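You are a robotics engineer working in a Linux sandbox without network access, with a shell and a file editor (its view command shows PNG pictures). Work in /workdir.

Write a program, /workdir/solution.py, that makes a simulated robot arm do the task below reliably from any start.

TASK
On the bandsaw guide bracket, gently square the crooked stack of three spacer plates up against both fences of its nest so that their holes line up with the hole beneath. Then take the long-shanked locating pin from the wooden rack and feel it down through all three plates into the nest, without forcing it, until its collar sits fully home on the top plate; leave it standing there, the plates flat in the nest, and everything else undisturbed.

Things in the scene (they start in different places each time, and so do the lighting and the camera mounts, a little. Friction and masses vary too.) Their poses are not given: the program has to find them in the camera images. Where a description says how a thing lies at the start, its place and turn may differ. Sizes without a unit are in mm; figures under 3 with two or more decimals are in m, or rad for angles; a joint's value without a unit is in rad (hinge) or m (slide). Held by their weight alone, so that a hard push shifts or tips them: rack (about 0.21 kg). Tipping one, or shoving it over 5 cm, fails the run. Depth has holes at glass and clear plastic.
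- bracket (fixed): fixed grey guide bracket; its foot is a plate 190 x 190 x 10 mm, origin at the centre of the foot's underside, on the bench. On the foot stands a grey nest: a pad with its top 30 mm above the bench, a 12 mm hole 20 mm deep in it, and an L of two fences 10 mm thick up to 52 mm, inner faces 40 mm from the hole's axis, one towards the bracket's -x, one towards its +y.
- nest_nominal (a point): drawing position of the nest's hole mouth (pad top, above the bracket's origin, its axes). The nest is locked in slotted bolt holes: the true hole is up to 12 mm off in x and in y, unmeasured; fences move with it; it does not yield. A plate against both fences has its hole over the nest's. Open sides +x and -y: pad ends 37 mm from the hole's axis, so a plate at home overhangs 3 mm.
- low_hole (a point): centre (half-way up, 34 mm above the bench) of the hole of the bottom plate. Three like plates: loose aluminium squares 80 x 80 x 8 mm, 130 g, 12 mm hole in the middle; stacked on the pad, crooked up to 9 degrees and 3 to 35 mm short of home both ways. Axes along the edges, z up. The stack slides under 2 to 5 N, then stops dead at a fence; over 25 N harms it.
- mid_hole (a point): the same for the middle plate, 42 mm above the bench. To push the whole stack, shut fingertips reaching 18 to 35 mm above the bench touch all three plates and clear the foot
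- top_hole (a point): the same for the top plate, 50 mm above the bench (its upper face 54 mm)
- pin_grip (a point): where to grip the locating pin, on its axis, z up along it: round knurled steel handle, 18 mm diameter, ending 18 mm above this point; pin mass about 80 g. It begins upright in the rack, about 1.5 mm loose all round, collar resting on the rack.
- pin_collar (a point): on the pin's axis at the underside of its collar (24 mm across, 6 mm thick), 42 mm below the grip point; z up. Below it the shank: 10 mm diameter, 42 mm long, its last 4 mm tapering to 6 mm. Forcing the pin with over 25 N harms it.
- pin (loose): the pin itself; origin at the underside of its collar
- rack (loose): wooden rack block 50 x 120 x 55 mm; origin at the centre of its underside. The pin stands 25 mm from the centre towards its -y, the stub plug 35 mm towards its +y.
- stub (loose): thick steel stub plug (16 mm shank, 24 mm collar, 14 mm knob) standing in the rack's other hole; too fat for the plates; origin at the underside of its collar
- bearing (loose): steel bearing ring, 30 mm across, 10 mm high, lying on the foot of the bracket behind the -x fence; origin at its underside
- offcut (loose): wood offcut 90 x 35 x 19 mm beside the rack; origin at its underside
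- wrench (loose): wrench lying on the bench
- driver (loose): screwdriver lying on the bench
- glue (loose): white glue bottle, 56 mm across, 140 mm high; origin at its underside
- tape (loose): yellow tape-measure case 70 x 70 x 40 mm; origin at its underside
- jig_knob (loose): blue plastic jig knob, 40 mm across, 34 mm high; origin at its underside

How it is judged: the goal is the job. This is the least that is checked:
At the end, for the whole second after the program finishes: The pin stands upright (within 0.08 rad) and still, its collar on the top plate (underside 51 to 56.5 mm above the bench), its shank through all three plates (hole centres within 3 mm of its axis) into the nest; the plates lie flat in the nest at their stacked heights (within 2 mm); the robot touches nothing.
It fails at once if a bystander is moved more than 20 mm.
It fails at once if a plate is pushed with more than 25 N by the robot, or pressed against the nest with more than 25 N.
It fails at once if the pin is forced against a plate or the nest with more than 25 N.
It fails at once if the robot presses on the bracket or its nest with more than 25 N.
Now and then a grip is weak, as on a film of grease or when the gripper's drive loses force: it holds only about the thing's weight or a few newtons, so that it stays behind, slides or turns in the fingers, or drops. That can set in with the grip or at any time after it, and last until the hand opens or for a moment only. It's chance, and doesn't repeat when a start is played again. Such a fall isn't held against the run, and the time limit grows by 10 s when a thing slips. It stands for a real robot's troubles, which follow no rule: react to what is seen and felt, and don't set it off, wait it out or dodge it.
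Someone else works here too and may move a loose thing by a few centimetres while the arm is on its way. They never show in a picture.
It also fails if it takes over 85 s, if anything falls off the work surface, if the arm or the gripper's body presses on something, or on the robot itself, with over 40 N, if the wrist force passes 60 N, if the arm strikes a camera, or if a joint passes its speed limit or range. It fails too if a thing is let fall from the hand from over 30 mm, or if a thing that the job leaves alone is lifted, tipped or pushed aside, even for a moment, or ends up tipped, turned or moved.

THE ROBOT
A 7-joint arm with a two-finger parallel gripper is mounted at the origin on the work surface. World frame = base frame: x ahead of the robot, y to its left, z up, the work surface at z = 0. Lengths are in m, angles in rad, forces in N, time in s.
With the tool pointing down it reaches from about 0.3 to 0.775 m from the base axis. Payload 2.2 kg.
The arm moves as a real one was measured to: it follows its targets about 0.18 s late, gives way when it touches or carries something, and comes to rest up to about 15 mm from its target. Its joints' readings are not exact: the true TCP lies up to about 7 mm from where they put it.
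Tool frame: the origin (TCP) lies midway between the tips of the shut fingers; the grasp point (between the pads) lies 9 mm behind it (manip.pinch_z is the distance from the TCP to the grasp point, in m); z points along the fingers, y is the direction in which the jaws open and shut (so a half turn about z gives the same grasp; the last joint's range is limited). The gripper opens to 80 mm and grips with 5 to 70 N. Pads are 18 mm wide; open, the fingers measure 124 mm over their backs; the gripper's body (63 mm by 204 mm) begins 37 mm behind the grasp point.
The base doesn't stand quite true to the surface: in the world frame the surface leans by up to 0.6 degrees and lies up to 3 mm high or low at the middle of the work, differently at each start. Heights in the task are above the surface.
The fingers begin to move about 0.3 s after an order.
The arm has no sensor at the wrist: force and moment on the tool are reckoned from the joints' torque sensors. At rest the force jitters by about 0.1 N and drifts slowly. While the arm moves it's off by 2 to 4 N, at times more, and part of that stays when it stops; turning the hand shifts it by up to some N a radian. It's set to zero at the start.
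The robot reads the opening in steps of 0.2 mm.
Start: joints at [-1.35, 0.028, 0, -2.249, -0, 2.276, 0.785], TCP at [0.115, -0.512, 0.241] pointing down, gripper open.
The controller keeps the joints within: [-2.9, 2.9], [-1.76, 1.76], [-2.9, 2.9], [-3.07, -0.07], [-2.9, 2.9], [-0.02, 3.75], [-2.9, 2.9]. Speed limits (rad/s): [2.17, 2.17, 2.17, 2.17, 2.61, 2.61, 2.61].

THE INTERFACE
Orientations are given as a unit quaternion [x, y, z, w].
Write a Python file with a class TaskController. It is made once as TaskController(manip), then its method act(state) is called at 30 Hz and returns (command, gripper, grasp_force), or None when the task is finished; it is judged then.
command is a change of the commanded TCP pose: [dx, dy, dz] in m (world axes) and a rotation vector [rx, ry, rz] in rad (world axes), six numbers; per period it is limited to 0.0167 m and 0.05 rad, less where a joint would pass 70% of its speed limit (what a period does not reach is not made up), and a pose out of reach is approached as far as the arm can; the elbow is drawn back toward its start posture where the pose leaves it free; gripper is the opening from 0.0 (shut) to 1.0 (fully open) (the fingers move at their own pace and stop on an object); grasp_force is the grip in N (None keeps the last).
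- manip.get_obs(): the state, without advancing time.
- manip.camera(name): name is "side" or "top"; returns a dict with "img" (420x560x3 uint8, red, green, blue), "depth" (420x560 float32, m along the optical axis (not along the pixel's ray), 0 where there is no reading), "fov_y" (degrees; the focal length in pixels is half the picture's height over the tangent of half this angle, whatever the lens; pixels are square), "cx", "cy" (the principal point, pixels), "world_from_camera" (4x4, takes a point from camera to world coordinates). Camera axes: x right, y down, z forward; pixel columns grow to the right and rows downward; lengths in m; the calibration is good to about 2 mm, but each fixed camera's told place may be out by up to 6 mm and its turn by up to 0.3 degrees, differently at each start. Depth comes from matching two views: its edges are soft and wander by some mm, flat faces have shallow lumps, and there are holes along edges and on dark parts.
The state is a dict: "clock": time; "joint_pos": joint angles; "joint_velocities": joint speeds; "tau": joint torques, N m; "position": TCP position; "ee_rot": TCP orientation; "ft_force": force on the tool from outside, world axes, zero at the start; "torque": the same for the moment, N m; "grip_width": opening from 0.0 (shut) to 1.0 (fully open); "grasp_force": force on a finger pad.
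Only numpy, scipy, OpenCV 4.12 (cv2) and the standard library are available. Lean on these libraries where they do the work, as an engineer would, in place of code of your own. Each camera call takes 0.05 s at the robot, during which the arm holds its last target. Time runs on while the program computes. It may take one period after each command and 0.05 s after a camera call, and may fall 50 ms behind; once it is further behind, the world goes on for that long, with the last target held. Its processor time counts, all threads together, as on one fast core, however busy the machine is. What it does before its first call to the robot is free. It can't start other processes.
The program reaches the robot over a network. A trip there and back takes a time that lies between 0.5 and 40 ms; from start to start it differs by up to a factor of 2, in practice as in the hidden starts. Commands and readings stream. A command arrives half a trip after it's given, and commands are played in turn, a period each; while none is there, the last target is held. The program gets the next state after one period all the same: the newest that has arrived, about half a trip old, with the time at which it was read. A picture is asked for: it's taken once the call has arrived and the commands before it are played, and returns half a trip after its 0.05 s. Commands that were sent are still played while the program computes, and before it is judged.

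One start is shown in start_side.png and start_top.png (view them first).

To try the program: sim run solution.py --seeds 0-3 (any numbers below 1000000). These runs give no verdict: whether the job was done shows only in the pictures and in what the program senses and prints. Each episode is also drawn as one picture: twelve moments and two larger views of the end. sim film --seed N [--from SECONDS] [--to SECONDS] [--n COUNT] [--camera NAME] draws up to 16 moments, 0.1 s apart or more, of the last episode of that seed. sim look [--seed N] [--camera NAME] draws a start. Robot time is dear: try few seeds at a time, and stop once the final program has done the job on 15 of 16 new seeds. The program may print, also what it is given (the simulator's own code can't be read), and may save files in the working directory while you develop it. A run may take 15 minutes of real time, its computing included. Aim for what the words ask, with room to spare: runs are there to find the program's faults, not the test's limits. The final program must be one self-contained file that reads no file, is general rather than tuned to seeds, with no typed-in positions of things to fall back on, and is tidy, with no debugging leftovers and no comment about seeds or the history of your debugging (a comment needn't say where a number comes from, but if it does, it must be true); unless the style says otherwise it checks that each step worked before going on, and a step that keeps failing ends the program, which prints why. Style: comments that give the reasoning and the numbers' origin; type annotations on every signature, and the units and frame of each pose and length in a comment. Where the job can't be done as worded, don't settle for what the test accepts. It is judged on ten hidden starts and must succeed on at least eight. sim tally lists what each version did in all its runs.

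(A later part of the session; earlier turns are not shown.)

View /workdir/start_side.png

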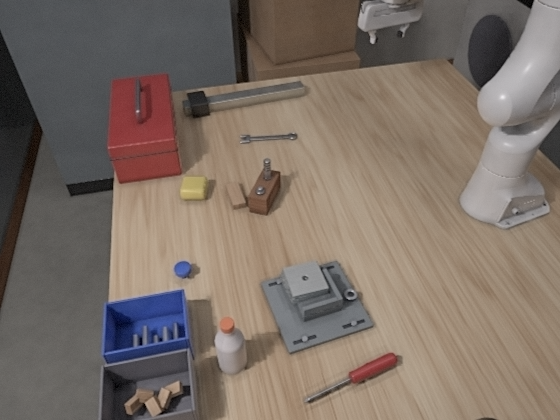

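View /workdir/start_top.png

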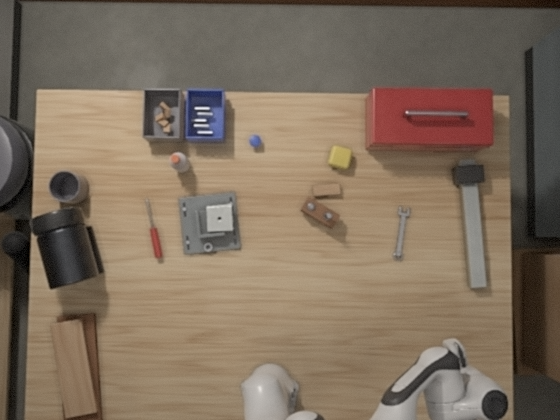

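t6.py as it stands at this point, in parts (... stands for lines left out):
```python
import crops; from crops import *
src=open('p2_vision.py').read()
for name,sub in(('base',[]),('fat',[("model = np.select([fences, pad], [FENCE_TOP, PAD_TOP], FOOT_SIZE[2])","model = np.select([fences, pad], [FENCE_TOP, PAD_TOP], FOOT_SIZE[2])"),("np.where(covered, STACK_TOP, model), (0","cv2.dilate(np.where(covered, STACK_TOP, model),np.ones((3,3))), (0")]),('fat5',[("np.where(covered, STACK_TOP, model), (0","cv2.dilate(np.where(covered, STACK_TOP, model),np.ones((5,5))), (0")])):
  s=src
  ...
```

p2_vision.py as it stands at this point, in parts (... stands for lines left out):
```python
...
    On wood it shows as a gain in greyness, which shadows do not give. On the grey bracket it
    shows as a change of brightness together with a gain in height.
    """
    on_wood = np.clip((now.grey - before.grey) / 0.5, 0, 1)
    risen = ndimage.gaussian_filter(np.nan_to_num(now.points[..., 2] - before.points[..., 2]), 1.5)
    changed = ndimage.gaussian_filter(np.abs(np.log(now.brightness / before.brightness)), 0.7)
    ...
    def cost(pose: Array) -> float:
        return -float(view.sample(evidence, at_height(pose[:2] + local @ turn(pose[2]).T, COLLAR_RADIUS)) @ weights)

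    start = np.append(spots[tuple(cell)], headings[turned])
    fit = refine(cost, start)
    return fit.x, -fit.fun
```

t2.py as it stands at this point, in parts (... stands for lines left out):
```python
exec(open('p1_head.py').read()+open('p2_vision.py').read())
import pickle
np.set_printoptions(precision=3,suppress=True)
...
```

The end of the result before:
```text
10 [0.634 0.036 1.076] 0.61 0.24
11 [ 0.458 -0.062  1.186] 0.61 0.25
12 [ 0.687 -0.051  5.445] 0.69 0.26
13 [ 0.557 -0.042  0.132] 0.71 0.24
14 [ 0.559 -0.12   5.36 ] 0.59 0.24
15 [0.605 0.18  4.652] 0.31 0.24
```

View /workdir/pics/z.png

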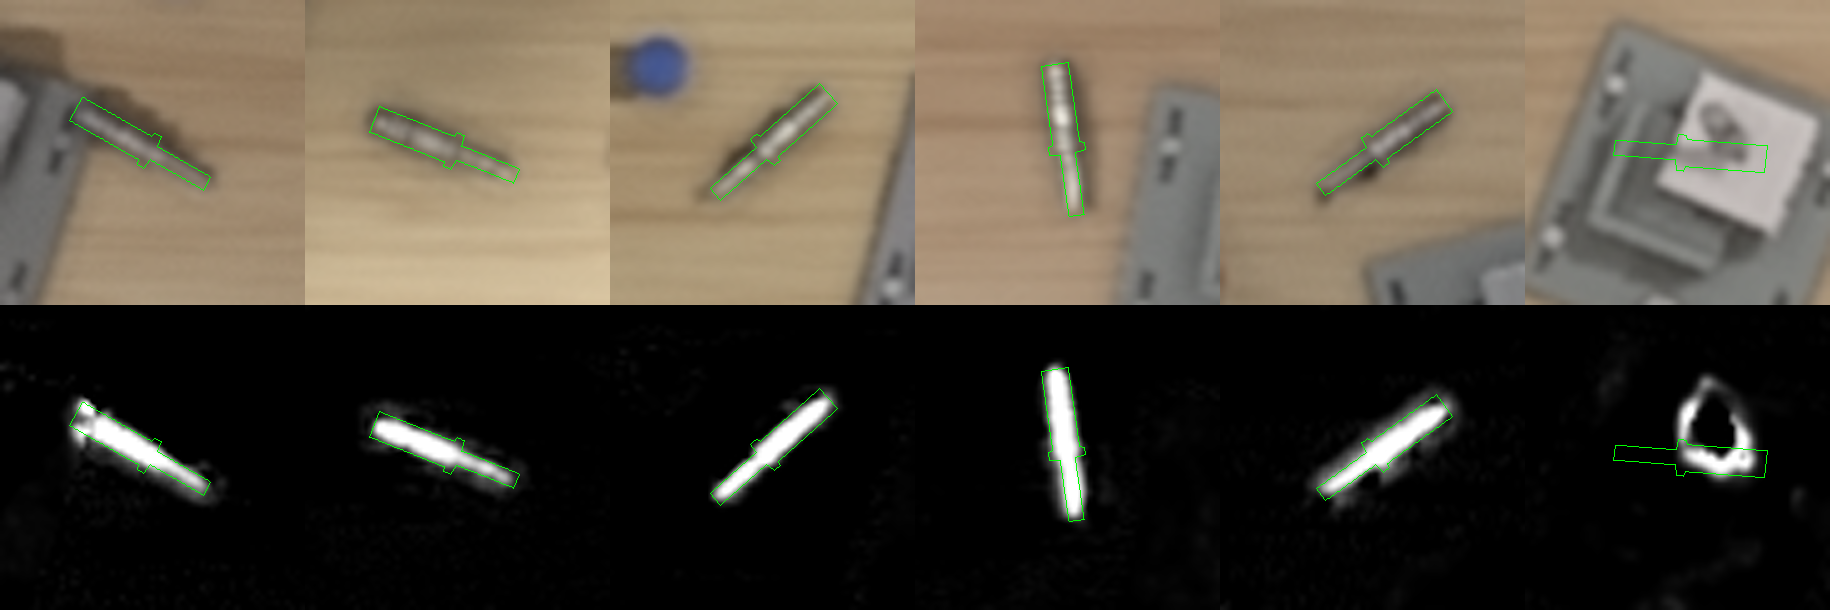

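```bash
cd /workdir; python3 - <<'E'
s=open('p2_vision.py').read()
s=s.replace("(now.grey - before.grey) / 0.5","(now.grey - before.grey) / 0.7")
s=s.replace("""    start = np.append(spots[tuple(cell)], headings[turned])
    fit = refine(cost, start)
""","""    # The coarse match hardly tells handle from shank, so refine it both ways round.
    collar, heading = spots[tuple(cell)], headings[turned]
    reversed_collar = collar + (HANDLE_TOP - SHANK_LENGTH) * turn(heading)[:, 0]
    fit = min(refine(cost, np.append(collar, heading)), refine(cost, np.append(reversed_collar, heading + np.pi)),
              key=lambda result: result.fun)
""")
s=s.replace('''    return fit.x, -fit.fun


def densest''','''    return fit.x, -fit.fun


def densest''')
s+='''def resting_line(ground: Array, along: Array) -> tuple[float, float]:
    """Height (m) at the collar, and slope, of a lying pin's axis.

    ground holds the heights (m) under the places along its axis (m, from the collar). The pin
    rests with its centre of mass, 21 mm up the handle by its sizes, as low as the ground lets it.
    """
    fit = optimize.linprog([1.0, 0.021], A_ub=-np.column_stack([np.ones_like(along), along]),
                           b_ub=-(ground + pin_radius(along)), bounds=(None, None))
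    return fit.x[0], fit.x[1]


'''
open('p2_vision.py','w').write(s)

s=open('p3_arm.py').read()
a=s.index("    def nearest_yaw"); b=s.index("    def wait(")
s=s[:a]+'''    def rehearse(self, position: Array, rotation: Rotation) -> tuple[float, float]:
        """Least time (s) of a straight move to a pose (m, world), and its room (rad) to joint limits."""
        way = np.append(position - self.goal, (rotation * self.goal_rot.inv()).as_rotvec())
        count = 2 + int(np.linalg.norm(way[:3]) / 0.04 + np.linalg.norm(way[3:]) / 0.12)
        path = [self.joints]
        for _ in range(count):
            path.append(path[-1] + np.linalg.pinv(jacobian(path[-1], self.TCP)) @ way / count)
        # A move peaks at 1.5 times its mean rate. The robot cuts commands short at 70 % of a
        # joint's speed limit and at 1.5 rad/s of tool turn; plan for 55 % and 1.35 rad/s.
        joint_time = np.max(np.abs(np.diff(path, axis=0)) * count / (0.55 * self.JOINT_SPEEDS))
        seconds = 1.5 * max(joint_time, np.linalg.norm(way[3:]) / 1.35)
        room = np.minimum(path - self.JOINT_LOW, self.JOINT_HIGH - path)
        return float(seconds), float(room[count // 2:].min())  # it may start near a limit

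    def easiest(self, position: Array, rotations: Sequence[Rotation]) -> Rotation:
        """The orientation that is quickest to reach at position (m, world) well inside joint limits."""
        plans = [self.rehearse(position, rotation) for rotation in rotations]
        best = max(range(len(plans)), key=lambda i: (min(plans[i][1], 0.3), -plans[i][0]))
        if plans[best][1] < 0.08:
            raise StepFailed(f"the hand cannot be turned as needed at {position.round(3)}")
        return rotations[best]

    def either_way(self, position: Array, rotation: Rotation) -> Rotation:
        """The easier of an orientation and its half turn about the fingers, which grips alike."""
        return self.easiest(position, [rotation, rotation * Rotation.from_euler("z", np.pi)])

'''+s[b:]
a=s.index("        twist = np.zeros(3) if rotation is None"); b=s.index("        for share in")
s=s[:a]+'''        rotation = start_rot if rotation is None else rotation
        twist = (rotation * start_rot.inv()).as_rotvec()
        distance = np.linalg.norm(position - start)
        # The last term holds the acceleration under 1.5 m/s^2.
        seconds = max(distance / speed, self.rehearse(position, rotation)[0], 2 * np.sqrt(distance))
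'''+s[b:]
s=s.replace("    # Loop gains","""    JOINT_LOW = np.array([-2.9, -1.76, -2.9, -3.07, -2.9, -0.02, -2.9])  # rad
    JOINT_HIGH = np.array([2.9, 1.76, 2.9, -0.07, 2.9, 3.75, 2.9])  # rad
    JOINT_SPEEDS = np.array([2.17] * 4 + [2.61] * 3)  # rad/s
    # Loop gains""")
s=s.replace("        self.pad_force = float(state[\"grasp_force\"])  # N\n","        self.pad_force = float(state[\"grasp_force\"])  # DBG\n")
open('p3_arm.py','w').write(s)
s=open('p1_head.py').read()
s=s[:s.index("def wrapped")].replace("from dataclasses import dataclass\n","")
a=s.index("Method"); b=s.index("Units are")
s=s[:a]+'''Method
  1. Find the bracket, the stack and the rack in the two fixed cameras.
  2. Press the stack towards each fence in turn with the shut fingers until it moves no more.
     Where the fingers stop gives the hole's place in the arm's own readings, which the
     cameras cannot do to the 3 mm that the pin's taper catches.
  3. Line the open fingers up with the pin in the side picture, and grip it a quarter turn
     on, so that the camera centres it one way and the jaws the other.
  4. Lower it under a force limit, trying around the spot if it lands on the plate, until the
     collar seats. Let go and check.
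If the pin gets away, it is looked for and taken again, from the rack or from where it lies.

'''+s[b:]
open('p1_head.py','w').write(s)
E
cat > p4_task.py <<'E'
# ------------------------------------------------------------------------------------ task

TRAVEL_HEIGHT = 0.185  # m, TCP; clears the bottle, and a held pin clears the stub even if it slid
PUSH_HEIGHT = 0.026  # m, fingertips above the bench: the middle of the 18 to 35 mm that work
PUSH_FORCE = 11.0  # N; above 5 N of sliding plus 3 N of misreading, far below the 25 N limit
TOUCH_FORCE = 8.0  # N; stands out from the reading's wander of up to 4 N
GRIP_FORCE = 50.0  # N; firm, so that the pin does not turn when its tip meets a hole's rim
PIN_OPENING = 0.050  # m; leaves 16 mm on each side of the handle
BODY_MARGIN = 0.012  # m to keep from bystanders; covers what cameras and arm disagree by
INWARD = np.array([[-1.0, 0.0], [0.0, 1.0]])  # bracket frame: towards the -x and the +y fence
# Where to try the pin, in mm along tool x and along the jaws: two rings of a 4 mm lattice,
# which leaves no gap for a taper that catches 3 mm. Last come spots for a pin that has turned.
SEARCH = ((0, 0), (2, 3.5), (-2, -3.5), (2, -3.5), (-2, 3.5), (4, 0), (-4, 0), (8, 0), (-8, 0),
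          (6, 3.5), (-6, -3.5), (6, -3.5), (-6, 3.5), (0, 7), (0, -7), (12, 0), (-12, 0))


class PinLost(Exception):
    """The pin is no longer between the fingers, or is not where it was expected."""


def body_gap(obstacles: Array, position: Array, rotation: Rotation) -> float:
    """Gap (m, negative if they overlap) between points (m, world) and the hand at a TCP pose.

    The gripper's body is taken as a box that runs on up the wrist, 0.25 m in all.
    """
    half = np.append(BODY_HALF, 0.125)
    beyond = np.abs(rotation.inv().apply(obstacles - position) + (BODY_BEHIND_TCP + half[2]) * UP) - half
    return float(np.min(np.linalg.norm(beyond.clip(min=0), axis=1) + beyond.max(axis=1).clip(max=0)))


class TaskController:
    """Runs the job as one routine, a control period at a time."""

    arm: Arm
    first_top: View  # the untouched scene, to compare with if the pin is lost
    bench: Array  # plane of the bench: world z = a x + b y + c, m
    side_shift: Array  # m, xy: takes the side camera's bench frame to the world
    top_shift: Array  # m, xy: the same for the top camera
    rack_shift: Array  # m, xy: to add to side_shift out at the rack
    side_camera: Array  # m, xy, world
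    foot: Array  # x, y (m, the top camera's bench frame) and yaw (rad)
    rack: Array  # x, y (m, the side camera's bench frame) and yaw (rad)
    yaw: float  # rad, of the bracket in the world
    inward: Array  # rows: unit vectors (xy, world) towards the -x and the +y fence
    stack: Array  # m, xy, world: centre of the stack before it is pushed
    hole: Array  # m, xy, world: the nest's hole, first as seen and later as felt
    obstacles: Array  # m, world: points on the things that the hand's body could hit
    collar: Array  # m, tool frame: the underside of the held pin's collar

    def __init__(self, manip: Any) -> None:
        self.manip = manip
        self.routine: Steps | None = None
        self.planes: dict[str, Array] = {}  # each camera's bench plane, from its first look
        self.holding = False

    def act(self, state: dict) -> tuple[Array, float, float] | None:
        """One control period."""
        if self.routine is None:
            self.arm, self.routine = Arm(state), self.job()
        self.arm.sense(state)
        try:
            if self.holding and self.arm.width < 0.013:  # the handle reads 17 to 18 mm
                self.routine.throw(PinLost("the pin slipped out of the fingers"))
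            else:
                next(self.routine)
        except StopIteration:
            return None
        return self.arm.command()

    def job(self) -> Steps:
        """The whole task."""
        lookout = self.arm.goal.copy(), self.arm.goal_rot  # the start pose hides nothing
        try:
            self.survey()
            yield from self.square_stack()
            yield from self.place_pin(*lookout)
            self.say("done: the pin is home")
        except StepFailed as failure:
            self.holding = False  # a held pin stays gripped, but is watched no longer
            self.say(f"giving up: {failure}")
            self.arm.relax()
            yield

    # -- helpers

    def say(self, message: str) -> None:
        """Report progress."""
        print(f"{self.arm.clock:5.1f} s  {message}")

    def look(self, camera: str, frames: int = 2) -> View:
        """Take and average some frames of a camera."""
        view = View([self.manip.camera(camera) for _ in range(frames)], self.planes.get(camera))
        self.planes[camera] = view.plane
        return view

    def over(self, xy: Array, height: float) -> Array:
        """The world points (m) that lie height (m) above the bench at xy (m, world)."""
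        return at_height(xy, height) + (at_height(xy, 1.0) @ self.bench)[..., None] * UP

    def from_top(self, points: Array) -> Array:
        """World points (m) for points (m) in the top camera's bench frame."""
        return self.over(points[:, :2] + self.top_shift, 0.0) + points * UP

    def roomy(self, places: Sequence[Array], rotations: Sequence[Rotation]) -> list[Rotation]:
        """The orientations that leave the body room at all the TCP places (m, world), else the best."""
        gaps = [min(body_gap(self.obstacles, place, rotation) for place in places) for rotation in rotations]
        return [rotation for rotation, gap in zip(rotations, gaps) if gap >= min(BODY_MARGIN, max(gaps) - 0.002)]

    def rise(self, height: float = TRAVEL_HEIGHT, speed: float = 0.25) -> Steps:
        """Go straight up to height (m above the bench) at speed (m/s)."""
        yield from self.arm.move(self.over(self.arm.goal[:2], height), speed=speed)

    # -- looking

    def survey(self) -> None:
        """Find everything while the arm is still out of the pictures."""
        top, side = self.look("top", 3), self.look("side", 3)
        self.first_top, self.side_camera = top, side.origin[:2]
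        self.foot = find_foot(top)
        stack, contrast = find_hole(top, self.foot[:2], 0.06)
        if contrast < HOLE_CONTRAST:
            raise StepFailed("the top plate's hole is not in the top picture")
        nest, self.yaw = find_nest(top, self.foot, stack)
        self.inward = INWARD @ turn(self.yaw).T
        stack_side, contrast = find_hole(side, stack, 0.03)
        rack, _ = find_rack(top)
        self.rack, _ = find_rack(side, rack[:2])

        # The two cameras err independently, so their mean is the best guess at the world until
        # the arm has touched something.
        self.bench = (top.plane + side.plane) / 2
        at_rack = (rack[:2] - self.rack[:2]) / 2
        self.side_shift = (stack - stack_side) / 2 if contrast >= HOLE_CONTRAST else at_rack
        self.top_shift, self.rack_shift = -self.side_shift, at_rack - self.side_shift
        self.stack, self.hole = stack + self.top_shift, nest + self.top_shift

        # Depth blurs the thin pin and stub away, so their known sizes stand in for them.
        pin = max(pin_places(self.rack), key=lambda place: standing_top(side, place, RACK_SIZE[2])) + 2 * at_rack
        stub = rack[:2] + (pin - rack[:2]) * STUB_IN_RACK / PIN_IN_RACK
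        post = grid(0.008, 0.008).reshape(-1, 2)
        tall = top.points[(top.points[..., 2] > 0.06) & (top.points[..., 2] < 0.3)]
        tall = tall[(np.linalg.norm(tall[:, :2] - (stack + nest) / 2, axis=1) > 0.09)
                    & (np.linalg.norm(tall[:, :2] - pin, axis=1) > 0.025)]
        self.obstacles = self.from_top(np.vstack([tall, at_height(stub + post, STUB_TOP),
                                                  at_height(pin + post, RACK_SIZE[2] + HANDLE_TOP)]))
        self.say(f"nest at {self.hole.round(3)}, turned {np.degrees(self.yaw):.0f} deg; "
                 f"stack {(self.inward @ (self.hole - self.stack) * 1000).round()} mm short")

    # -- squaring the stack

    def push_pose(self, fence: int, centre: Array, gap: float) -> tuple[Array, Rotation]:
        """TCP pose (m, world) with the fingers gap (m) off a stack at centre (xy, m, world).

        The shut fingers push with their narrow side: their other faces are not flat over the
        height of all three plates.
        """
        place = centre - self.inward[fence] * (PLATE_HALF + PAD_HALF_WIDTH + gap)
        return self.over(place, PUSH_HEIGHT), pointing_down(self.yaw + fence * np.pi / 2)

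    def touch_top(self, fence: int) -> Steps:
        """Set the bench's height by touching the top plate, the hand turned ready for fence.

        Readings and cameras together were seen to be 10 mm out, too much to push all plates by.
        """
        arm = self.arm
        arm.opening = 0.0
        aside = 0.018 * self.inward.sum(axis=0)  # over the pad, so that the stack cannot tip
        hover = self.over(self.stack + aside, TRAVEL_HEIGHT)
        yield from arm.move(hover, arm.either_way(hover, self.push_pose(fence, self.stack, 0.0)[1]), 0.28)
        yield from arm.wait(0.2)
        seen, contrast = find_hole(self.look("side"), self.stack - self.side_shift, 0.04)
        self.say(f"DBG again {(seen + self.side_shift - self.stack)*1e3} {contrast:.1f}")
        if contrast > 2 * HOLE_CONTRAST and np.linalg.norm(seen + self.side_shift - self.stack) > 0.008:
            self.say("the stack has been moved")
            self.stack = seen + self.side_shift
        top = self.over(self.stack + aside, STACK_TOP)
        yield from arm.move(top + 0.022 * UP)
        yield from arm.settle(0.003)
        arm.tare()
        if not (yield from arm.feel(-UP, 0.038, 0.02, TOUCH_FORCE - 1)):
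            raise StepFailed("the fingers did not meet the top plate")
        error = arm.position[2] - top[2]
        self.say(f"DBG height {error*1e3:.1f}")
        self.bench[2] += error
        self.obstacles[:, 2] += error
        arm.relax()

    def lower_beside(self, fence: int, centre: Array, gap: float) -> Steps:
        """Hop over the stack (centre xy, m, world) and come down gap (m) off the side facing fence."""
        arm, hop = self.arm, STACK_TOP + 0.012
        # Where a bystander is close, share the room evenly between it and the stack.
        room = body_gap(self.obstacles, *self.push_pose(fence, centre, gap))
        gap = min(gap, max((room + gap) / 2, 0.011))
        for _ in range(3):
            place, rotation = self.push_pose(fence, centre, gap)
            above = self.over(place[:2], hop)
            rotation = arm.either_way(above, rotation)
            ends = self.over(arm.goal[:2], hop), above
            sweep = Slerp([0, 1], Rotation.concatenate([arm.goal_rot, rotation]))(np.linspace(0, 1, 7))
            clear = all(body_gap(self.obstacles, end, turned) > BODY_MARGIN for end in ends for turned in sweep)
            self.say(f"DBG gap {gap*1e3:.0f} room {room*1e3:.0f} clear {clear}")
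            height = hop if clear else TRAVEL_HEIGHT
            yield from self.rise(height)
            yield from arm.wait(0.2)
            yield from arm.move(self.over(place[:2], height), rotation)
            yield from arm.move(above)
            yield from arm.settle(0.003)
            yield from arm.descend(place[2], TOUCH_FORCE)
            if arm.position[2] < place[2] + 0.007:  # still low enough for the bottom plate
                return
            self.say("the fingers landed on something; trying further out")
            gap += 0.008
        raise StepFailed("cannot get the fingers down beside the stack")

    def press(self, fence: int) -> Steps:
        """Push until the stack stops dead; return its centre along the push (m, world)."""
        arm, inward = self.arm, at_height(self.inward[fence], 0.0)
        # The stack is 35 mm short at most, and the fingers start less than 45 mm from it.
        stopped = yield from arm.feel(inward, 0.08, 0.02, PUSH_FORCE)
        # The plates meet the fingers some 16 mm behind the tips, where a lean of the hand counts.
        fingers = arm.position + arm.rotation.apply([0.0, 0.0, -0.016])
        arm.relax()
        yield from arm.move(arm.goal - 0.005 * inward)
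        yield from arm.wait(0.3)
        if not stopped:
            raise StepFailed("the push met no fence")
        return fingers @ inward + PAD_HALF_WIDTH + PLATE_HALF

    def push_home(self, fence: int) -> Steps:
        """Press towards each fence in turn until nothing moves; return the hole as felt (m, world)."""
        centre = self.inward @ self.stack  # m along each push
        for count in range(5):
            # 20 mm allows for the cameras' error and crooked plates; once felt, a side is known.
            yield from self.lower_beside(fence, centre @ self.inward, 0.020 if count < 2 else 0.009)
            stop = yield from self.press(fence)
            moved, centre[fence] = stop - centre[fence], stop
            self.say(f"DBG press {fence} {moved*1e3:.1f}")
            # A stop that repeats after the other fence was pressed means that both are met.
            if count >= 2 and abs(moved) < 0.001:
                return centre @ self.inward
            fence = 1 - fence
        raise StepFailed("the stack does not come to rest against both fences")

    def square_stack(self) -> Steps:
        """Push the stack home, check it by camera, and tie the cameras to the arm there."""
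        # Begin where it is further short: the stack overhangs the pad most on that side.
        first = int(np.argmax(self.inward @ (self.hole - self.stack)))
        yield from self.touch_top(first)
        for _ in range(2):
            felt = yield from self.push_home(first)
            yield from self.rise()
            yield from self.arm.wait(0.3)
            seen, contrast = find_hole(self.look("side"), felt - self.side_shift, 0.022)
            seen = seen + self.side_shift if contrast >= HOLE_CONTRAST else felt
            self.say(f"DBG hole contrast {contrast:.1f} miss {self.inward @ (self.hole - seen)*1e3} change {(felt - seen)*1e3}")
            # Depth places the fences to about 10 mm only, so this catches just a stack stuck far short.
            if np.max(self.inward @ (self.hole - seen)) < 0.018:
                self.side_shift, self.top_shift = self.side_shift + felt - seen, self.top_shift + felt - seen
                self.hole = felt
                self.say(f"stack squared; hole felt at {felt.round(4)}")
                return
            self.say("the stack stopped short of the nest's corner; pushing again")
            self.stack = seen
        raise StepFailed("the stack sticks short of the nest's corner")

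    # -- taking the pin from the rack

    def pin_in_rack(self, view: View) -> Array | None:
        """Where the pin stands in the rack now (xy, m, the side camera's bench frame), if it does."""
        self.rack, _ = find_rack(view, self.rack[:2])
        place = max(pin_places(self.rack), key=lambda place: standing_top(view, place, RACK_SIZE[2]))
        self.say(f"DBG rack {self.rack*[1e3,1e3,57.3]} top {standing_top(view, place, RACK_SIZE[2])*1e3:.0f}")
        return place if standing_top(view, place, RACK_SIZE[2]) > STANDING else None

    def aim_at_pin(self) -> Steps:
        """Hover over the pin in the rack, tool x towards the camera; return its place (xy, m, world).

        Across the line of sight, pin and pads are measured in one picture, so that the errors
        of camera and arm cancel. The rack is looked for afresh each time: it may be moved.
        """
        arm = self.arm
        pin, height = self.rack[:2] + self.side_shift + self.rack_shift, TRAVEL_HEIGHT
        arm.opening = PIN_OPENING
        for _ in range(5):
            sight, hover = self.side_camera - pin, self.over(pin, height)
            yield from arm.move(hover, arm.either_way(hover, pointing_down(np.arctan2(sight[1], sight[0]))))
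            yield from arm.settle(0.002 if height < TRAVEL_HEIGHT else 0.006)
            view = self.look("side", 3)
            tcp = np.array(self.manip.get_obs()["position"])
            seen = self.pin_in_rack(view)
            if seen is None:
                raise PinLost("the pin is not in the rack")
            across = view.across(seen)
            pin = seen + self.side_shift + self.rack_shift
            tcp_seen = tcp - at_height(self.side_shift, self.over(pin, 0.0)[2])  # bench frame
            pads, pads_contrast = pads_offset(view, tcp_seen, across, arm.width)
            handle, handle_contrast = handle_offset(view, seen, across, RACK_SIZE[2])
            self.say(f"DBG pads {pads*1e3:.1f} {pads_contrast:.2f} handle {handle*1e3:.1f} {handle_contrast:.2f}")
            # Each limit is about half the weakest contrast that was seen for a true find.
            if handle_contrast > 0.1:
                pin = pin + handle * across
            if pads_contrast > 0.2:
                pin = pin - (pads + self.rack_shift @ across) * across
            if height < TRAVEL_HEIGHT and np.linalg.norm(pin - tcp[:2]) < 0.008:
                return pin
            height = RACK_SIZE[2] + HANDLE_TOP + 0.030  # pads and handle close but apart in the picture
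        raise StepFailed("the pin's place in the pictures does not settle")

    def rack_moved(self) -> bool:
        """Whether the rack has been moved since it was last found. The hand may hide part of it."""
        view = self.look("side")
        try:
            pose, score = find_rack(view, self.rack[:2])
        except StepFailed:
            return False
        stayed = box_outline_score(view, view.brown, RACK_SIZE, self.rack)
        return bool(np.linalg.norm(pose[:2] - self.rack[:2]) > 0.008 and score > 1.5 * stayed + 0.03)

    def grip(self, collar: Array, force: float) -> Steps:
        """Close with force (N) on the handle of the pin whose collar (m, world) is given."""
        arm = self.arm
        yield from arm.set_fingers(0.0, force)
        self.say(f"DBG grip {arm.width*1e3:.1f} {arm.pad_force:.1f}")
        if not 0.015 < arm.width < 0.021:
            raise PinLost(f"the fingers closed to {arm.width * 1000:.0f} mm, not on the handle")
        self.collar = arm.rotation.inv().apply(collar - arm.position) * [1, 0, 1]  # the jaws centre it
        self.holding = True

    def take_from_rack(self) -> Steps:
        """Draw the pin out of the rack, centred in the hand."""
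        arm = self.arm
        for _ in range(3):
            pin = yield from self.aim_at_pin()
            collar = self.over(pin, RACK_SIZE[2])
            tcp = collar + (GRIP_ABOVE_COLLAR - self.manip.pinch_z) * UP
            # A quarter turn puts the jaws along the line of sight, where the camera is unsure
            # and their closing centres the pin instead. It is varied only to make room.
            turns = [about_vertical(np.pi / 2 + extra) * arm.goal_rot for extra in (0.0, 0.3, -0.3, 0.6, -0.6)]
            yield from arm.move(collar + (HANDLE_TOP + 0.016) * UP, arm.either_way(tcp, self.roomy([tcp], turns)[0]))
            yield from arm.settle(0.002)
            if not self.rack_moved() and (yield from arm.descend(tcp[2], TOUCH_FORCE)) and not self.rack_moved():
                yield from arm.settle(0.0012, 0.6)
                yield from self.grip(collar, GRIP_FORCE)
                yield from self.rise(speed=0.06)  # slowly enough to stay in line with the rack's hole
                return
            self.say("the pin is not between the fingers as planned; looking again")
            yield from self.rise()
        raise StepFailed("cannot get the fingers round the pin")

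    # -- taking a pin that has fallen

    def ground(self, xy: Array) -> Array:
        """Height (m) of the bench or the bracket's foot at places xy (m, world)."""
        local = (xy - self.top_shift - self.foot[:2]) @ turn(self.yaw)
        return np.where(np.abs(local).max(axis=-1) < FOOT_SIZE[0] / 2, FOOT_SIZE[2], 0.0)

    def locate_fallen(self, top: View) -> tuple[Array, Array, float]:
        """The fallen pin's collar (m, world), the unit vector up its handle, and the height (m) under that."""
        pose, score = find_lying_pin(top, new_metal(top, self.first_top), (self.hole + self.rack[:2]) / 2)
        self.say(f"DBG lying {pose} {score:.2f}")
        if score < 0.33:  # lying pins scored 0.5 and over, other changes 0.3
            raise StepFailed("the pin is nowhere to be seen")
        heading, xy = turn(pose[2])[:, 0], pose[:2] + self.top_shift
        along = np.arange(-SHANK_LENGTH + 0.001, HANDLE_TOP, 0.002)
        ground = self.ground(xy + along[:, None] * heading)
        if np.abs(self.inward @ (xy + 0.021 * heading - self.hole)).max() < PLATE_HALF:
            ground[:] = STACK_TOP  # its centre of mass is over the plates
        height, slope = resting_line(ground, along)
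        xy = xy + (top.origin[:2] - xy) * (height - COLLAR_RADIUS) / top.origin[2]  # parallax
        axis = np.append(heading, slope)
        return self.over(xy, height), axis / np.linalg.norm(axis), float(np.interp(GRIP_ABOVE_COLLAR, along, ground))

    def take_fallen(self, top: View) -> Steps:
        """Pick the lying pin up; return the hand's orientation (world) that holds it upright.

        The hand leans towards the handle's end, so that it need not lie flat to stand the pin up.
        """
        arm = self.arm
        collar, axis, ground = self.locate_fallen(top)
        heading = np.arctan2(axis[1], axis[0])
        hinge = at_height(turn(heading)[:, 1], 0.0)  # horizontal, square to the pin
        nearby = self.from_top(top.points[(top.points[..., 2] > ground + 0.018) & (top.points[..., 2] < 0.3)])
        nearby = nearby[(np.abs((nearby - collar) @ hinge) > 0.018) | (np.abs((nearby - collar) @ axis - 0.009) > 0.06)]
        options = []
        # At 35 degrees the body's lower edge is still 12 mm above the grasp point.
        for lean in np.radians([35, 25, 15, 5]):
            rotation = Rotation.from_rotvec(lean * hinge) * pointing_down(heading)
            for along in (GRIP_ABOVE_COLLAR, 0.028):
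                tcp = collar + along * axis + rotation.apply([0.0, 0.0, self.manip.pinch_z])
                tcp[2] = self.over(tcp[:2], ground + PAD_HALF_WIDTH * np.sin(lean))[2]  # a fingertip's corner touches
                options.append((min(body_gap(nearby, tcp, rotation), 0.006), tcp, rotation))
        gap, tcp, rotation = max(options, key=lambda option: option[0])
        self.say(f"DBG options {[round(o[0]*1e3) for o in options]} ground {ground} axis {axis}")
        if gap < -0.003:
            raise StepFailed("the pin lies where the hand has no room to pick it up")

        arm.opening = 0.040
        hover = self.over(tcp[:2], TRAVEL_HEIGHT)
        yield from arm.move(hover, arm.either_way(hover, rotation), 0.28)
        yield from arm.move(tcp + 0.035 * UP)
        yield from arm.settle(0.003)
        # Go down until the fingertips touch: the handle's axis is only 10 mm above the ground.
        yield from arm.descend(tcp[2] - 0.012, TOUCH_FORCE - 1)
        self.say(f"DBG touched {(arm.goal[2] - 0.002 - tcp[2])*1e3:.1f}")
        fingers = self.ground(tcp[:2] + np.outer([0.034, -0.034], hinge[:2]))  # under their backs
        if fingers.max() > ground and arm.goal[2] > tcp[2] + 0.007:
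            # One finger stands on the foot's edge: roll the pin away from it between the jaws.
            away = 0.028 * hinge * (-1 if fingers[0] > fingers[1] else 1)
            collar = collar + away
            yield from arm.move(arm.goal + away, speed=0.03)
            yield from arm.settle(0.003)
            yield from arm.descend(tcp[2] - 0.012, TOUCH_FORCE - 1)
            self.say(f"DBG touched again {(arm.goal[2] - 0.002 - tcp[2])*1e3:.1f}")
        # The touch shows how far the readings are out in height; descend() backs off by 2 mm.
        collar = collar + np.clip(arm.goal[2] - 0.002 - tcp[2], -0.008, 0.008) * UP
        yield from self.grip(collar, 70.0)  # the most there is, for the sideways touches to come
        yield from self.rise(TRAVEL_HEIGHT + 0.035, 0.15)  # higher, as the body swings while turning
        return Rotation.from_rotvec(-np.arccos(axis[2]) * hinge) * arm.goal_rot

    def touch_sides(self) -> Steps:
        """Find the hole anew for the held pin, by touching the stack's open sides with the shank.

        A leaning hand has other errors than the upright one that felt the hole. The touches
        also put back any plate that the falling pin has knocked.
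        """
        arm, height = self.arm, STACK_TOP + SHANK_LENGTH - 0.022  # the tip reaches the bottom plate
        reach = PLATE_HALF + SHANK_RADIUS
        clear = reach + 0.016
        yield from arm.move(self.tcp_for(self.hole - clear * self.inward[0], height + 0.034))
        yield from arm.settle(0.003)
        if not (yield from arm.descend(self.tcp_for(arm.goal[:2], height)[2], TOUCH_FORCE)):
            raise StepFailed("cannot lower the pin beside the stack")
        for fence, inward in enumerate(self.inward):
            stopped = yield from arm.feel(at_height(inward, 0.0), 0.034, 0.018, TOUCH_FORCE - 1)
            shank = (arm.position + arm.rotation.apply(self.collar))[:2]
            arm.relax()
            if not stopped:
                raise StepFailed("the pin's shank does not meet the stack")
            self.say(f"DBG shank {((shank - self.hole) @ inward + reach)*1e3:.1f}")
            self.hole = self.hole + ((shank - self.hole) @ inward + reach) * inward
            yield from arm.move(self.tcp_for(self.hole - clear * inward, height))
            if fence == 0:  # round the free corner
                yield from arm.move(self.tcp_for(self.hole - clear * self.inward.sum(axis=0), height))
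                yield from arm.move(self.tcp_for(self.hole - clear * self.inward[1], height))
                yield from arm.settle(0.003)
                arm.tare()
        yield from arm.move(arm.goal + 0.037 * UP)
        yield from arm.wait(0.2)

    # -- seating the pin

    def tcp_for(self, xy: Array, height: float) -> Array:
        """TCP (m, world) that puts the held pin's collar at xy (m, world), height (m) above the bench."""
        return self.over(xy, height) - self.arm.goal_rot.apply(self.collar)

    def collar_lift(self) -> float:
        """How far (m) the held pin's collar is above the top plate, going by the arm's readings."""
        return float(self.arm.position[2] - self.tcp_for(self.hole, STACK_TOP)[2])

    def carry_to(self, xy: Array, upright: Rotation) -> Steps:
        """Bring the pin over xy (m, world), the hand in the easiest turn of upright that has room."""
        arm = self.arm
        turns = [about_vertical(angle) * upright for angle in np.radians(np.arange(0, 360, 30))]
        places = [self.over(spot, STACK_TOP + GRIP_ABOVE_COLLAR - 0.010) for spot in (xy, self.hole)]
        # A leaning hand must not bring the wrist, 0.22 m behind the TCP, close to the robot's base.
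        turns = [option for option in turns if np.linalg.norm(self.hole - option.apply(0.22 * UP)[:2]) > 0.3]
        target = at_height(xy, arm.goal[2])
        yield from arm.move(target, arm.easiest(target, self.roomy(places, turns)), 0.2)

    def feel_in(self, spot: Array, start: float) -> Steps:
        """Lower the pin at spot (xy, m, world) from collar_lift() start (m); return where it stops."""
        arm = self.arm
        yield from arm.move(self.tcp_for(spot, STACK_TOP + start))
        yield from arm.settle(0.0012, 1.0)
        arm.tare()
        entered = self.tcp_for(spot, STACK_TOP + SHANK_LENGTH - 0.002)[2]
        # Going 10 mm past home allows for the error in height, and ends if the fingers only slide.
        yield from arm.feel(-UP, self.collar_lift() + 0.010, 0.018, TOUCH_FORCE, comply_below=entered)
        lift = self.collar_lift()
        self.say(f"DBG in True lift {lift*1e3:.1f} off {arm.goal_rot.inv().apply(arm.position-self.tcp_for(self.hole, STACK_TOP))[:2]*1e3} F {arm.force} pad {arm.pad_force:.0f}")
        arm.relax()
        return lift

    def is_caught(self) -> Steps:
        """Whether the held pin is in the hole: it then resists a nudge towards the fences."""
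        arm = self.arm
        jaws = arm.goal_rot.apply([0.0, 1.0, 0.0])  # this way even a weak grip cannot turn the pin
        jaws *= np.copysign(1.0, jaws[:2] @ self.inward.sum(axis=0))
        back = arm.goal.copy()
        caught = yield from arm.feel(jaws, 0.007, 0.014, TOUCH_FORCE)
        arm.relax()
        self.say(f"DBG caught {caught} {(arm.position-back)*1e3}")
        yield from arm.move(back)
        yield from arm.wait(0.3)
        return caught

    def insert(self, start: float) -> Steps:
        """Feel the pin in from collar_lift() start (m) and let go; return whether it was felt to seat."""
        arm = self.arm
        jaws = arm.goal_rot.apply([0.0, 1.0, 0.0])[:2]
        for across, along in SEARCH:
            spot = self.hole + (across * turn(np.pi / 2) @ jaws + along * jaws) / 1000
            lift = yield from self.feel_in(spot, start)
            seated = abs(lift) < 0.004  # seated pins read within 2.5 mm
            # A stop 13 mm or more below the plate's face is a pin that slid in the fingers and is
            # home, one that binds in the hole, or one on the plate pushed up through a weak grip.
            deep = lift < SHANK_LENGTH - 0.013
            if seated or (deep and (yield from self.is_caught())):
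                self.holding = False
                yield from arm.set_fingers(PIN_OPENING, arm.grip_force)
                return seated
            self.say(f"the pin is held up {lift * 1000:.0f} mm high; trying beside it")
            start = (lift if deep else max(lift, SHANK_LENGTH)) + 0.005
            yield from arm.move(at_height(arm.goal[:2], self.tcp_for(spot, STACK_TOP + start)[2]), speed=0.04)
            yield from arm.wait(0.3)
        raise StepFailed("the pin does not enter the hole")

    def stands_in_stack(self, side: View) -> bool:
        """Whether the side camera sees the pin standing at the hole."""
        self.say(f"DBG top {standing_top(side, self.hole - self.side_shift, STACK_TOP)*1e3:.0f}")
        return standing_top(side, self.hole - self.side_shift, STACK_TOP) > STANDING

    def hover_behind_hole(self) -> Steps:
        """Hold the hand upright, high and drawn back from the camera, where it cannot pass for the pin."""
        arm = self.arm
        sight = self.side_camera - self.hole
        place = self.over(self.hole - 0.05 * sight / np.linalg.norm(sight), TRAVEL_HEIGHT + 0.05)
        jaws = arm.goal_rot.apply([0.0, 1.0, 0.0])
        turns = [pointing_down(np.arctan2(jaws[1], jaws[0]) + k * np.pi / 4) for k in range(8)]
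        yield from arm.move(place, arm.easiest(place, self.roomy([self.over(self.hole, STACK_TOP + HANDLE_TOP)], turns)))
        yield from arm.wait(0.3)

    def press_pin_home(self) -> Steps:
        """Press on the standing pin with the shut fingers, and check that its top is at home height."""
        arm = self.arm
        arm.opening = 0.0
        home = self.over(self.hole, STACK_TOP + HANDLE_TOP)
        yield from arm.move(home + SHANK_LENGTH * UP)
        yield from arm.settle(0.002)
        arm.tare()
        stopped = yield from arm.feel(-UP, SHANK_LENGTH + 0.010, 0.025, TOUCH_FORCE)
        lift = arm.position[2] - home[2]
        self.say(f"DBG pin top {lift*1e3:.1f}")
        arm.relax()
        yield from self.rise()
        if not stopped:
            raise PinLost("the pin's top is not over the hole")
        if lift > 0.005:
            raise StepFailed(f"the pin sticks {lift * 1000:.0f} mm short of home and is not to be forced")

    def place_pin(self, lookout: Array, lookout_rot: Rotation) -> Steps:
        """Get the pin home. If it is lost, look for it from the given pose (m, world) and go on."""
        arm, felt_hole = self.arm, self.hole
        where = "in the rack"
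        for _ in range(4):
            try:
                seated = False
                if where == "in the rack":
                    yield from self.take_from_rack()
                    yield from self.carry_to(self.hole, arm.goal_rot)
                    # Line up 30 mm above the plate: the pin can slide 27 mm in the fingers unnoticed.
                    seated = yield from self.insert(SHANK_LENGTH + 0.030)
                elif where == "lying":
                    upright = yield from self.take_fallen(self.look("top", 3))
                    yield from self.carry_to(self.hole - 0.06 * self.inward[0], upright)
                    yield from self.touch_sides()
                    seated = yield from self.insert(SHANK_LENGTH + 0.014)
                self.hole = felt_hole  # what the shank felt held only for that grip
                yield from self.rise(max(TRAVEL_HEIGHT, arm.goal[2]))
                yield from self.hover_behind_hole()
                if not self.stands_in_stack(self.look("side")):
                    raise PinLost("the pin does not stand in the stack")
                if not seated:
                    yield from self.press_pin_home()
                return
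            except PinLost as loss:
                self.say(str(loss))
                self.holding, self.hole, arm.opening = False, felt_hole, PIN_OPENING
                arm.relax()
                yield from arm.wait(0.6)  # the fingers open before the hand leaves
                yield from self.rise(max(TRAVEL_HEIGHT, arm.goal[2]))
                yield from arm.move(lookout, arm.either_way(lookout, lookout_rot), 0.3)
                side = self.look("side")
                where = ("in the stack" if self.stands_in_stack(side)
                         else "lying" if self.pin_in_rack(side) is None else "in the rack")
                self.say(f"the pin is {where}")
        raise StepFailed("the pin keeps getting away")
E
python3 - <<'E'
s=open('p1_head.py').read()
s=s.replace("import Rotation","import Rotation, Slerp").replace("SHANK_LENGTH, SHANK_RADIUS =","STUB_TOP = 0.075  # in the rack: 55 mm, a collar like the pin's, and the 14 mm knob\nSHANK_LENGTH, SHANK_RADIUS =")
open('p1_head.py','w').write(s)
s=open('p2_vision.py').read()
s=s.replace("def find_hole(","HOLE_CONTRAST = 2.0  # find_hole() gave 3.3 to 12 on true holes\n\n\ndef find_hole(")
open('p2_vision.py','w').write(s)
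s=open('p3_arm.py').read()
s=s.replace("def jacobian(",'''def about_vertical(angle: float) -> Rotation:
    """A turn by angle (rad) about the world's z."""
    return Rotation.from_euler("z", angle)


def jacobian(''')
open('p3_arm.py','w').write(s)
s=open('devtail.py').read()
open('devtail.py','w').write(s)
E
sed -i 's/cat p1_head.py p2_vision.py p3_arm.py p4_task.py > solution.py; cat solution.py devtail.py/cat p1_head.py p2_vision.py p3_arm.py p4_task.py > full.py; grep -v DBG full.py > solution.py; cat full.py devtail.py/' go.sh
cat > exp3.py <<'E'

_B2=TaskController
class TaskController(_B2):
    dropped=False
    def carry_to(self,xy,up):
        arm=self.arm; frac=(self.foot[0]*1e4)%1*.9+.1
        a=arm.goal[:2].copy(); D=np.linalg.norm(xy-a)
        for _ in super().carry_to(xy,up):
            if not self.dropped and np.linalg.norm(arm.goal[:2]-a)>D*(frac-.15):
                self.dropped=True; arm.opening=.021; self.t0=arm.clock; self.say(f'INJECT {frac:.2f}')
            yield
    def act(self,st):
        if self.dropped and self.t0 and st['clock']>self.t0+.35: self.arm.opening=0; self.t0=0
        return super().act(st)
E
python3 t9.py 10 11 12 13 14 15; ./go.sh 11,13,14 exp3.py | grep -v -e "DBG gap" -e "DBG pads"
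```

```text
10 [0.644 0.224 5.949] 0.58 0.27
11 [ 0.458 -0.062  1.186] 0.48 0.29
12 [ 0.687 -0.051  5.443] 0.59 0.28
13 [ 0.558 -0.042  0.133] 0.65 0.28
14 [ 0.558 -0.12   5.36 ] 0.52 0.28
15 [0.604 0.131 7.87 ] 0.31 0.3
seed 11: ran (83.91 s, 1.16 s of it while the program computed)
  peaks : {'wrist_N': 9.45, 'joint_speed': 0.51}
      0.0 s  nest at [0.549 0.15 ], turned -21 deg; stack [19. 23.] mm short
      3.6 s  DBG again [0. 0.] 9.0
      6.9 s  DBG height -1.5
     13.4 s  DBG press 1 24.6
     20.1 s  DBG press 0 6.8
     25.7 s  DBG press 1 0.2
     26.8 s  DBG hole contrast 9.5 miss [ 7.127 -1.229] change [ 5. -1.]
     26.8 s  stack squared; hole felt at [0.561 0.148]
     28.8 s  DBG rack [ 414.026 -234.834  139.179] top 123
     29.7 s  DBG rack [ 414.415 -234.258  139.417] top 124
     34.5 s  DBG grip 17.0 49.0
     36.7 s  INJECT 0.35
     37.6 s  the pin slipped out of the fingers
     40.5 s  DBG top 78
     40.5 s  DBG rack [ 414.512 -233.853  139.217] top 79
     40.5 s  the pin is lying
     40.5 s  DBG lying [0.51  0.15  7.421] 0.55
     40.5 s  DBG options [6, 6, 6, 6, 6, 6, 6, 6] ground 0.054 axis [ 0.419  0.906 -0.055]
     47.5 s  DBG touched -1.3
     48.4 s  DBG grip 0.5 0.0
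     48.4 s  the fingers closed to 0 mm, not on the handle
     55.3 s  DBG top 80
     55.3 s  DBG rack [ 414.652 -233.569  139.332] top 83
     55.3 s  the pin is lying
     55.3 s  DBG lying [0.51  0.15  7.416] 0.54
     55.3 s  DBG options [6, 6, 6, 6, 6, 6, 6, 6] ground 0.054 axis [ 0.423  0.904 -0.055]
     62.3 s  DBG touched -1.4
     63.2 s  DBG grip 0.5 0.0
     63.2 s  the fingers closed to 0 mm, not on the handle
     70.2 s  DBG top 80
     70.2 s  DBG rack [ 414.388 -234.056  139.245] top 79
     70.2 s  the pin is lying
     70.2 s  DBG lying [0.525 0.186 4.347] 0.52
     70.2 s  DBG options [6, 6, 6, 6, 6, 6, 6, 6] ground 0.054 axis [-0.357 -0.932 -0.055]
     77.4 s  DBG touched -3.0
     78.3 s  DBG grip 0.5 0.0
     78.3 s  the fingers closed to 0 mm, not on the handle
     82.3 s  DBG top 83
     82.3 s  DBG rack [ 414.948 -233.285  139.51 ] top 83
     82.3 s  the pin is lying
     82.3 s  giving up: the pin keeps getting away
seed 13: ran (76.66 s, 0.74 s of it while the program computed)
  peaks : {'wrist_N': 10.84, 'joint_speed': 0.52}
      0.0 s  nest at [ 0.497 -0.18 ], turned -11 deg; stack [20. 10.] mm short
      2.6 s  DBG again [0. 0.] 7.1
      5.8 s  DBG height -5.6
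     12.6 s  DBG press 0 14.1
     19.1 s  DBG press 1 0.0
     25.4 s  DBG press 0 0.1
     26.5 s  DBG hole contrast 7.9 miss [2.324 1.407] change [ 2. -9.]
     26.5 s  stack squared; hole felt at [ 0.501 -0.191]
     28.6 s  DBG rack [513.785 212.425 158.58 ] top 125
     29.5 s  DBG rack [514.131 212.804 158.623] top 122
     34.2 s  DBG grip 17.2 48.0
     37.0 s  INJECT 0.86
     37.8 s  the pin slipped out of the fingers
     40.3 s  DBG top 78
     40.3 s  DBG rack [513.439 211.404 158.465] top 83
     40.3 s  the pin is lying
     40.3 s  DBG lying [ 0.536 -0.044  0.53 ] 0.62
     40.3 s  DBG options [6, 6, 6, 6, 6, 6, 6, 6] ground 0.0 axis [ 0.862  0.504 -0.055]
     48.1 s  DBG touched -1.2
     48.8 s  DBG grip 16.7 70.0
     57.3 s  DBG shank 6.0
     60.9 s  DBG shank -0.5
     67.6 s  DBG in True lift -5.6 off [-5.414  0.187] F [-1.649 -1.611  6.589] pad 70
     67.6 s  DBG caught True [0.332 0.12  0.   ]
     71.0 s  DBG top 130
     74.7 s  DBG pin top 0.1
     75.2 s  done: the pin is home
seed 14: ran (78.94 s, 1.23 s of it while the program computed)
  peaks : {'wrist_N': 10.82, 'joint_speed': 0.52}
      0.0 s  nest at [ 0.418 -0.228], turned 17 deg; stack [32. 19.] mm short
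      2.6 s  DBG again [0. 0.] 8.2
      5.8 s  DBG height 1.7
     13.3 s  DBG press 0 26.5
     20.3 s  DBG press 1 10.2
     26.5 s  DBG press 0 0.1
     27.6 s  DBG hole contrast 6.5 miss [3.523 0.77 ] change [ 4. -7.]
     27.6 s  stack squared; hole felt at [ 0.425 -0.234]
     29.3 s  DBG rack [478.766  36.37   19.126] top 126
     30.9 s  DBG rack [478.976  36.578  18.987] top 124
     36.0 s  DBG grip 17.0 49.9
     38.2 s  INJECT 0.55
     39.0 s  the pin slipped out of the fingers
     41.2 s  DBG top 78
     41.2 s  DBG rack [478.657  36.325  19.726] top 79
     41.2 s  the pin is lying
     41.2 s  DBG lying [ 0.426 -0.194  3.515] 0.47
     41.2 s  DBG options [6, 6, 6, 6, 6, 6, 6, 6] ground 0.054 axis [-0.93  -0.364 -0.055]
     48.2 s  DBG touched -3.2
     49.1 s  DBG grip 0.5 0.2
     49.1 s  the fingers closed to 0 mm, not on the handle
     53.0 s  DBG top 78
     53.0 s  DBG rack [478.849  35.822  19.796] top 79
     53.0 s  the pin is lying
     53.0 s  DBG lying [ 0.426 -0.194  3.475] 0.50
     53.0 s  DBG options [6, 6, 6, 6, 6, 6, 6, 6] ground 0.054 axis [-0.943 -0.327 -0.055]
     60.1 s  DBG touched -3.2
     61.0 s  DBG grip 0.5 0.4
     61.0 s  the fingers closed to 0 mm, not on the handle
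     65.1 s  DBG top 78
     65.1 s  DBG rack [478.895  36.144  19.419] top 79
     65.1 s  the pin is lying
     65.1 s  DBG lying [ 0.426 -0.194  3.501] 0.47
     65.1 s  DBG options [6, 6, 6, 6, 6, 6, 6, 6] ground 0.054 axis [-0.935 -0.351 -0.055]
     72.3 s  DBG touched -3.2
     73.2 s  DBG grip 0.5 0.5
     73.2 s  the fingers closed to 0 mm, not on the handle
     77.4 s  DBG top 78
     77.4 s  DBG rack [478.957  35.903  19.405] top 80
     77.4 s  the pin is lying
     77.4 s  giving up: the pin keeps getting away
seed 11 drawn, picture: /workdir/pics/film_33_11.png
seed 13 drawn, picture: /workdir/pics/film_33_13.png
seed 14 drawn, picture: /workdir/pics/film_33_14.png
3 run
```

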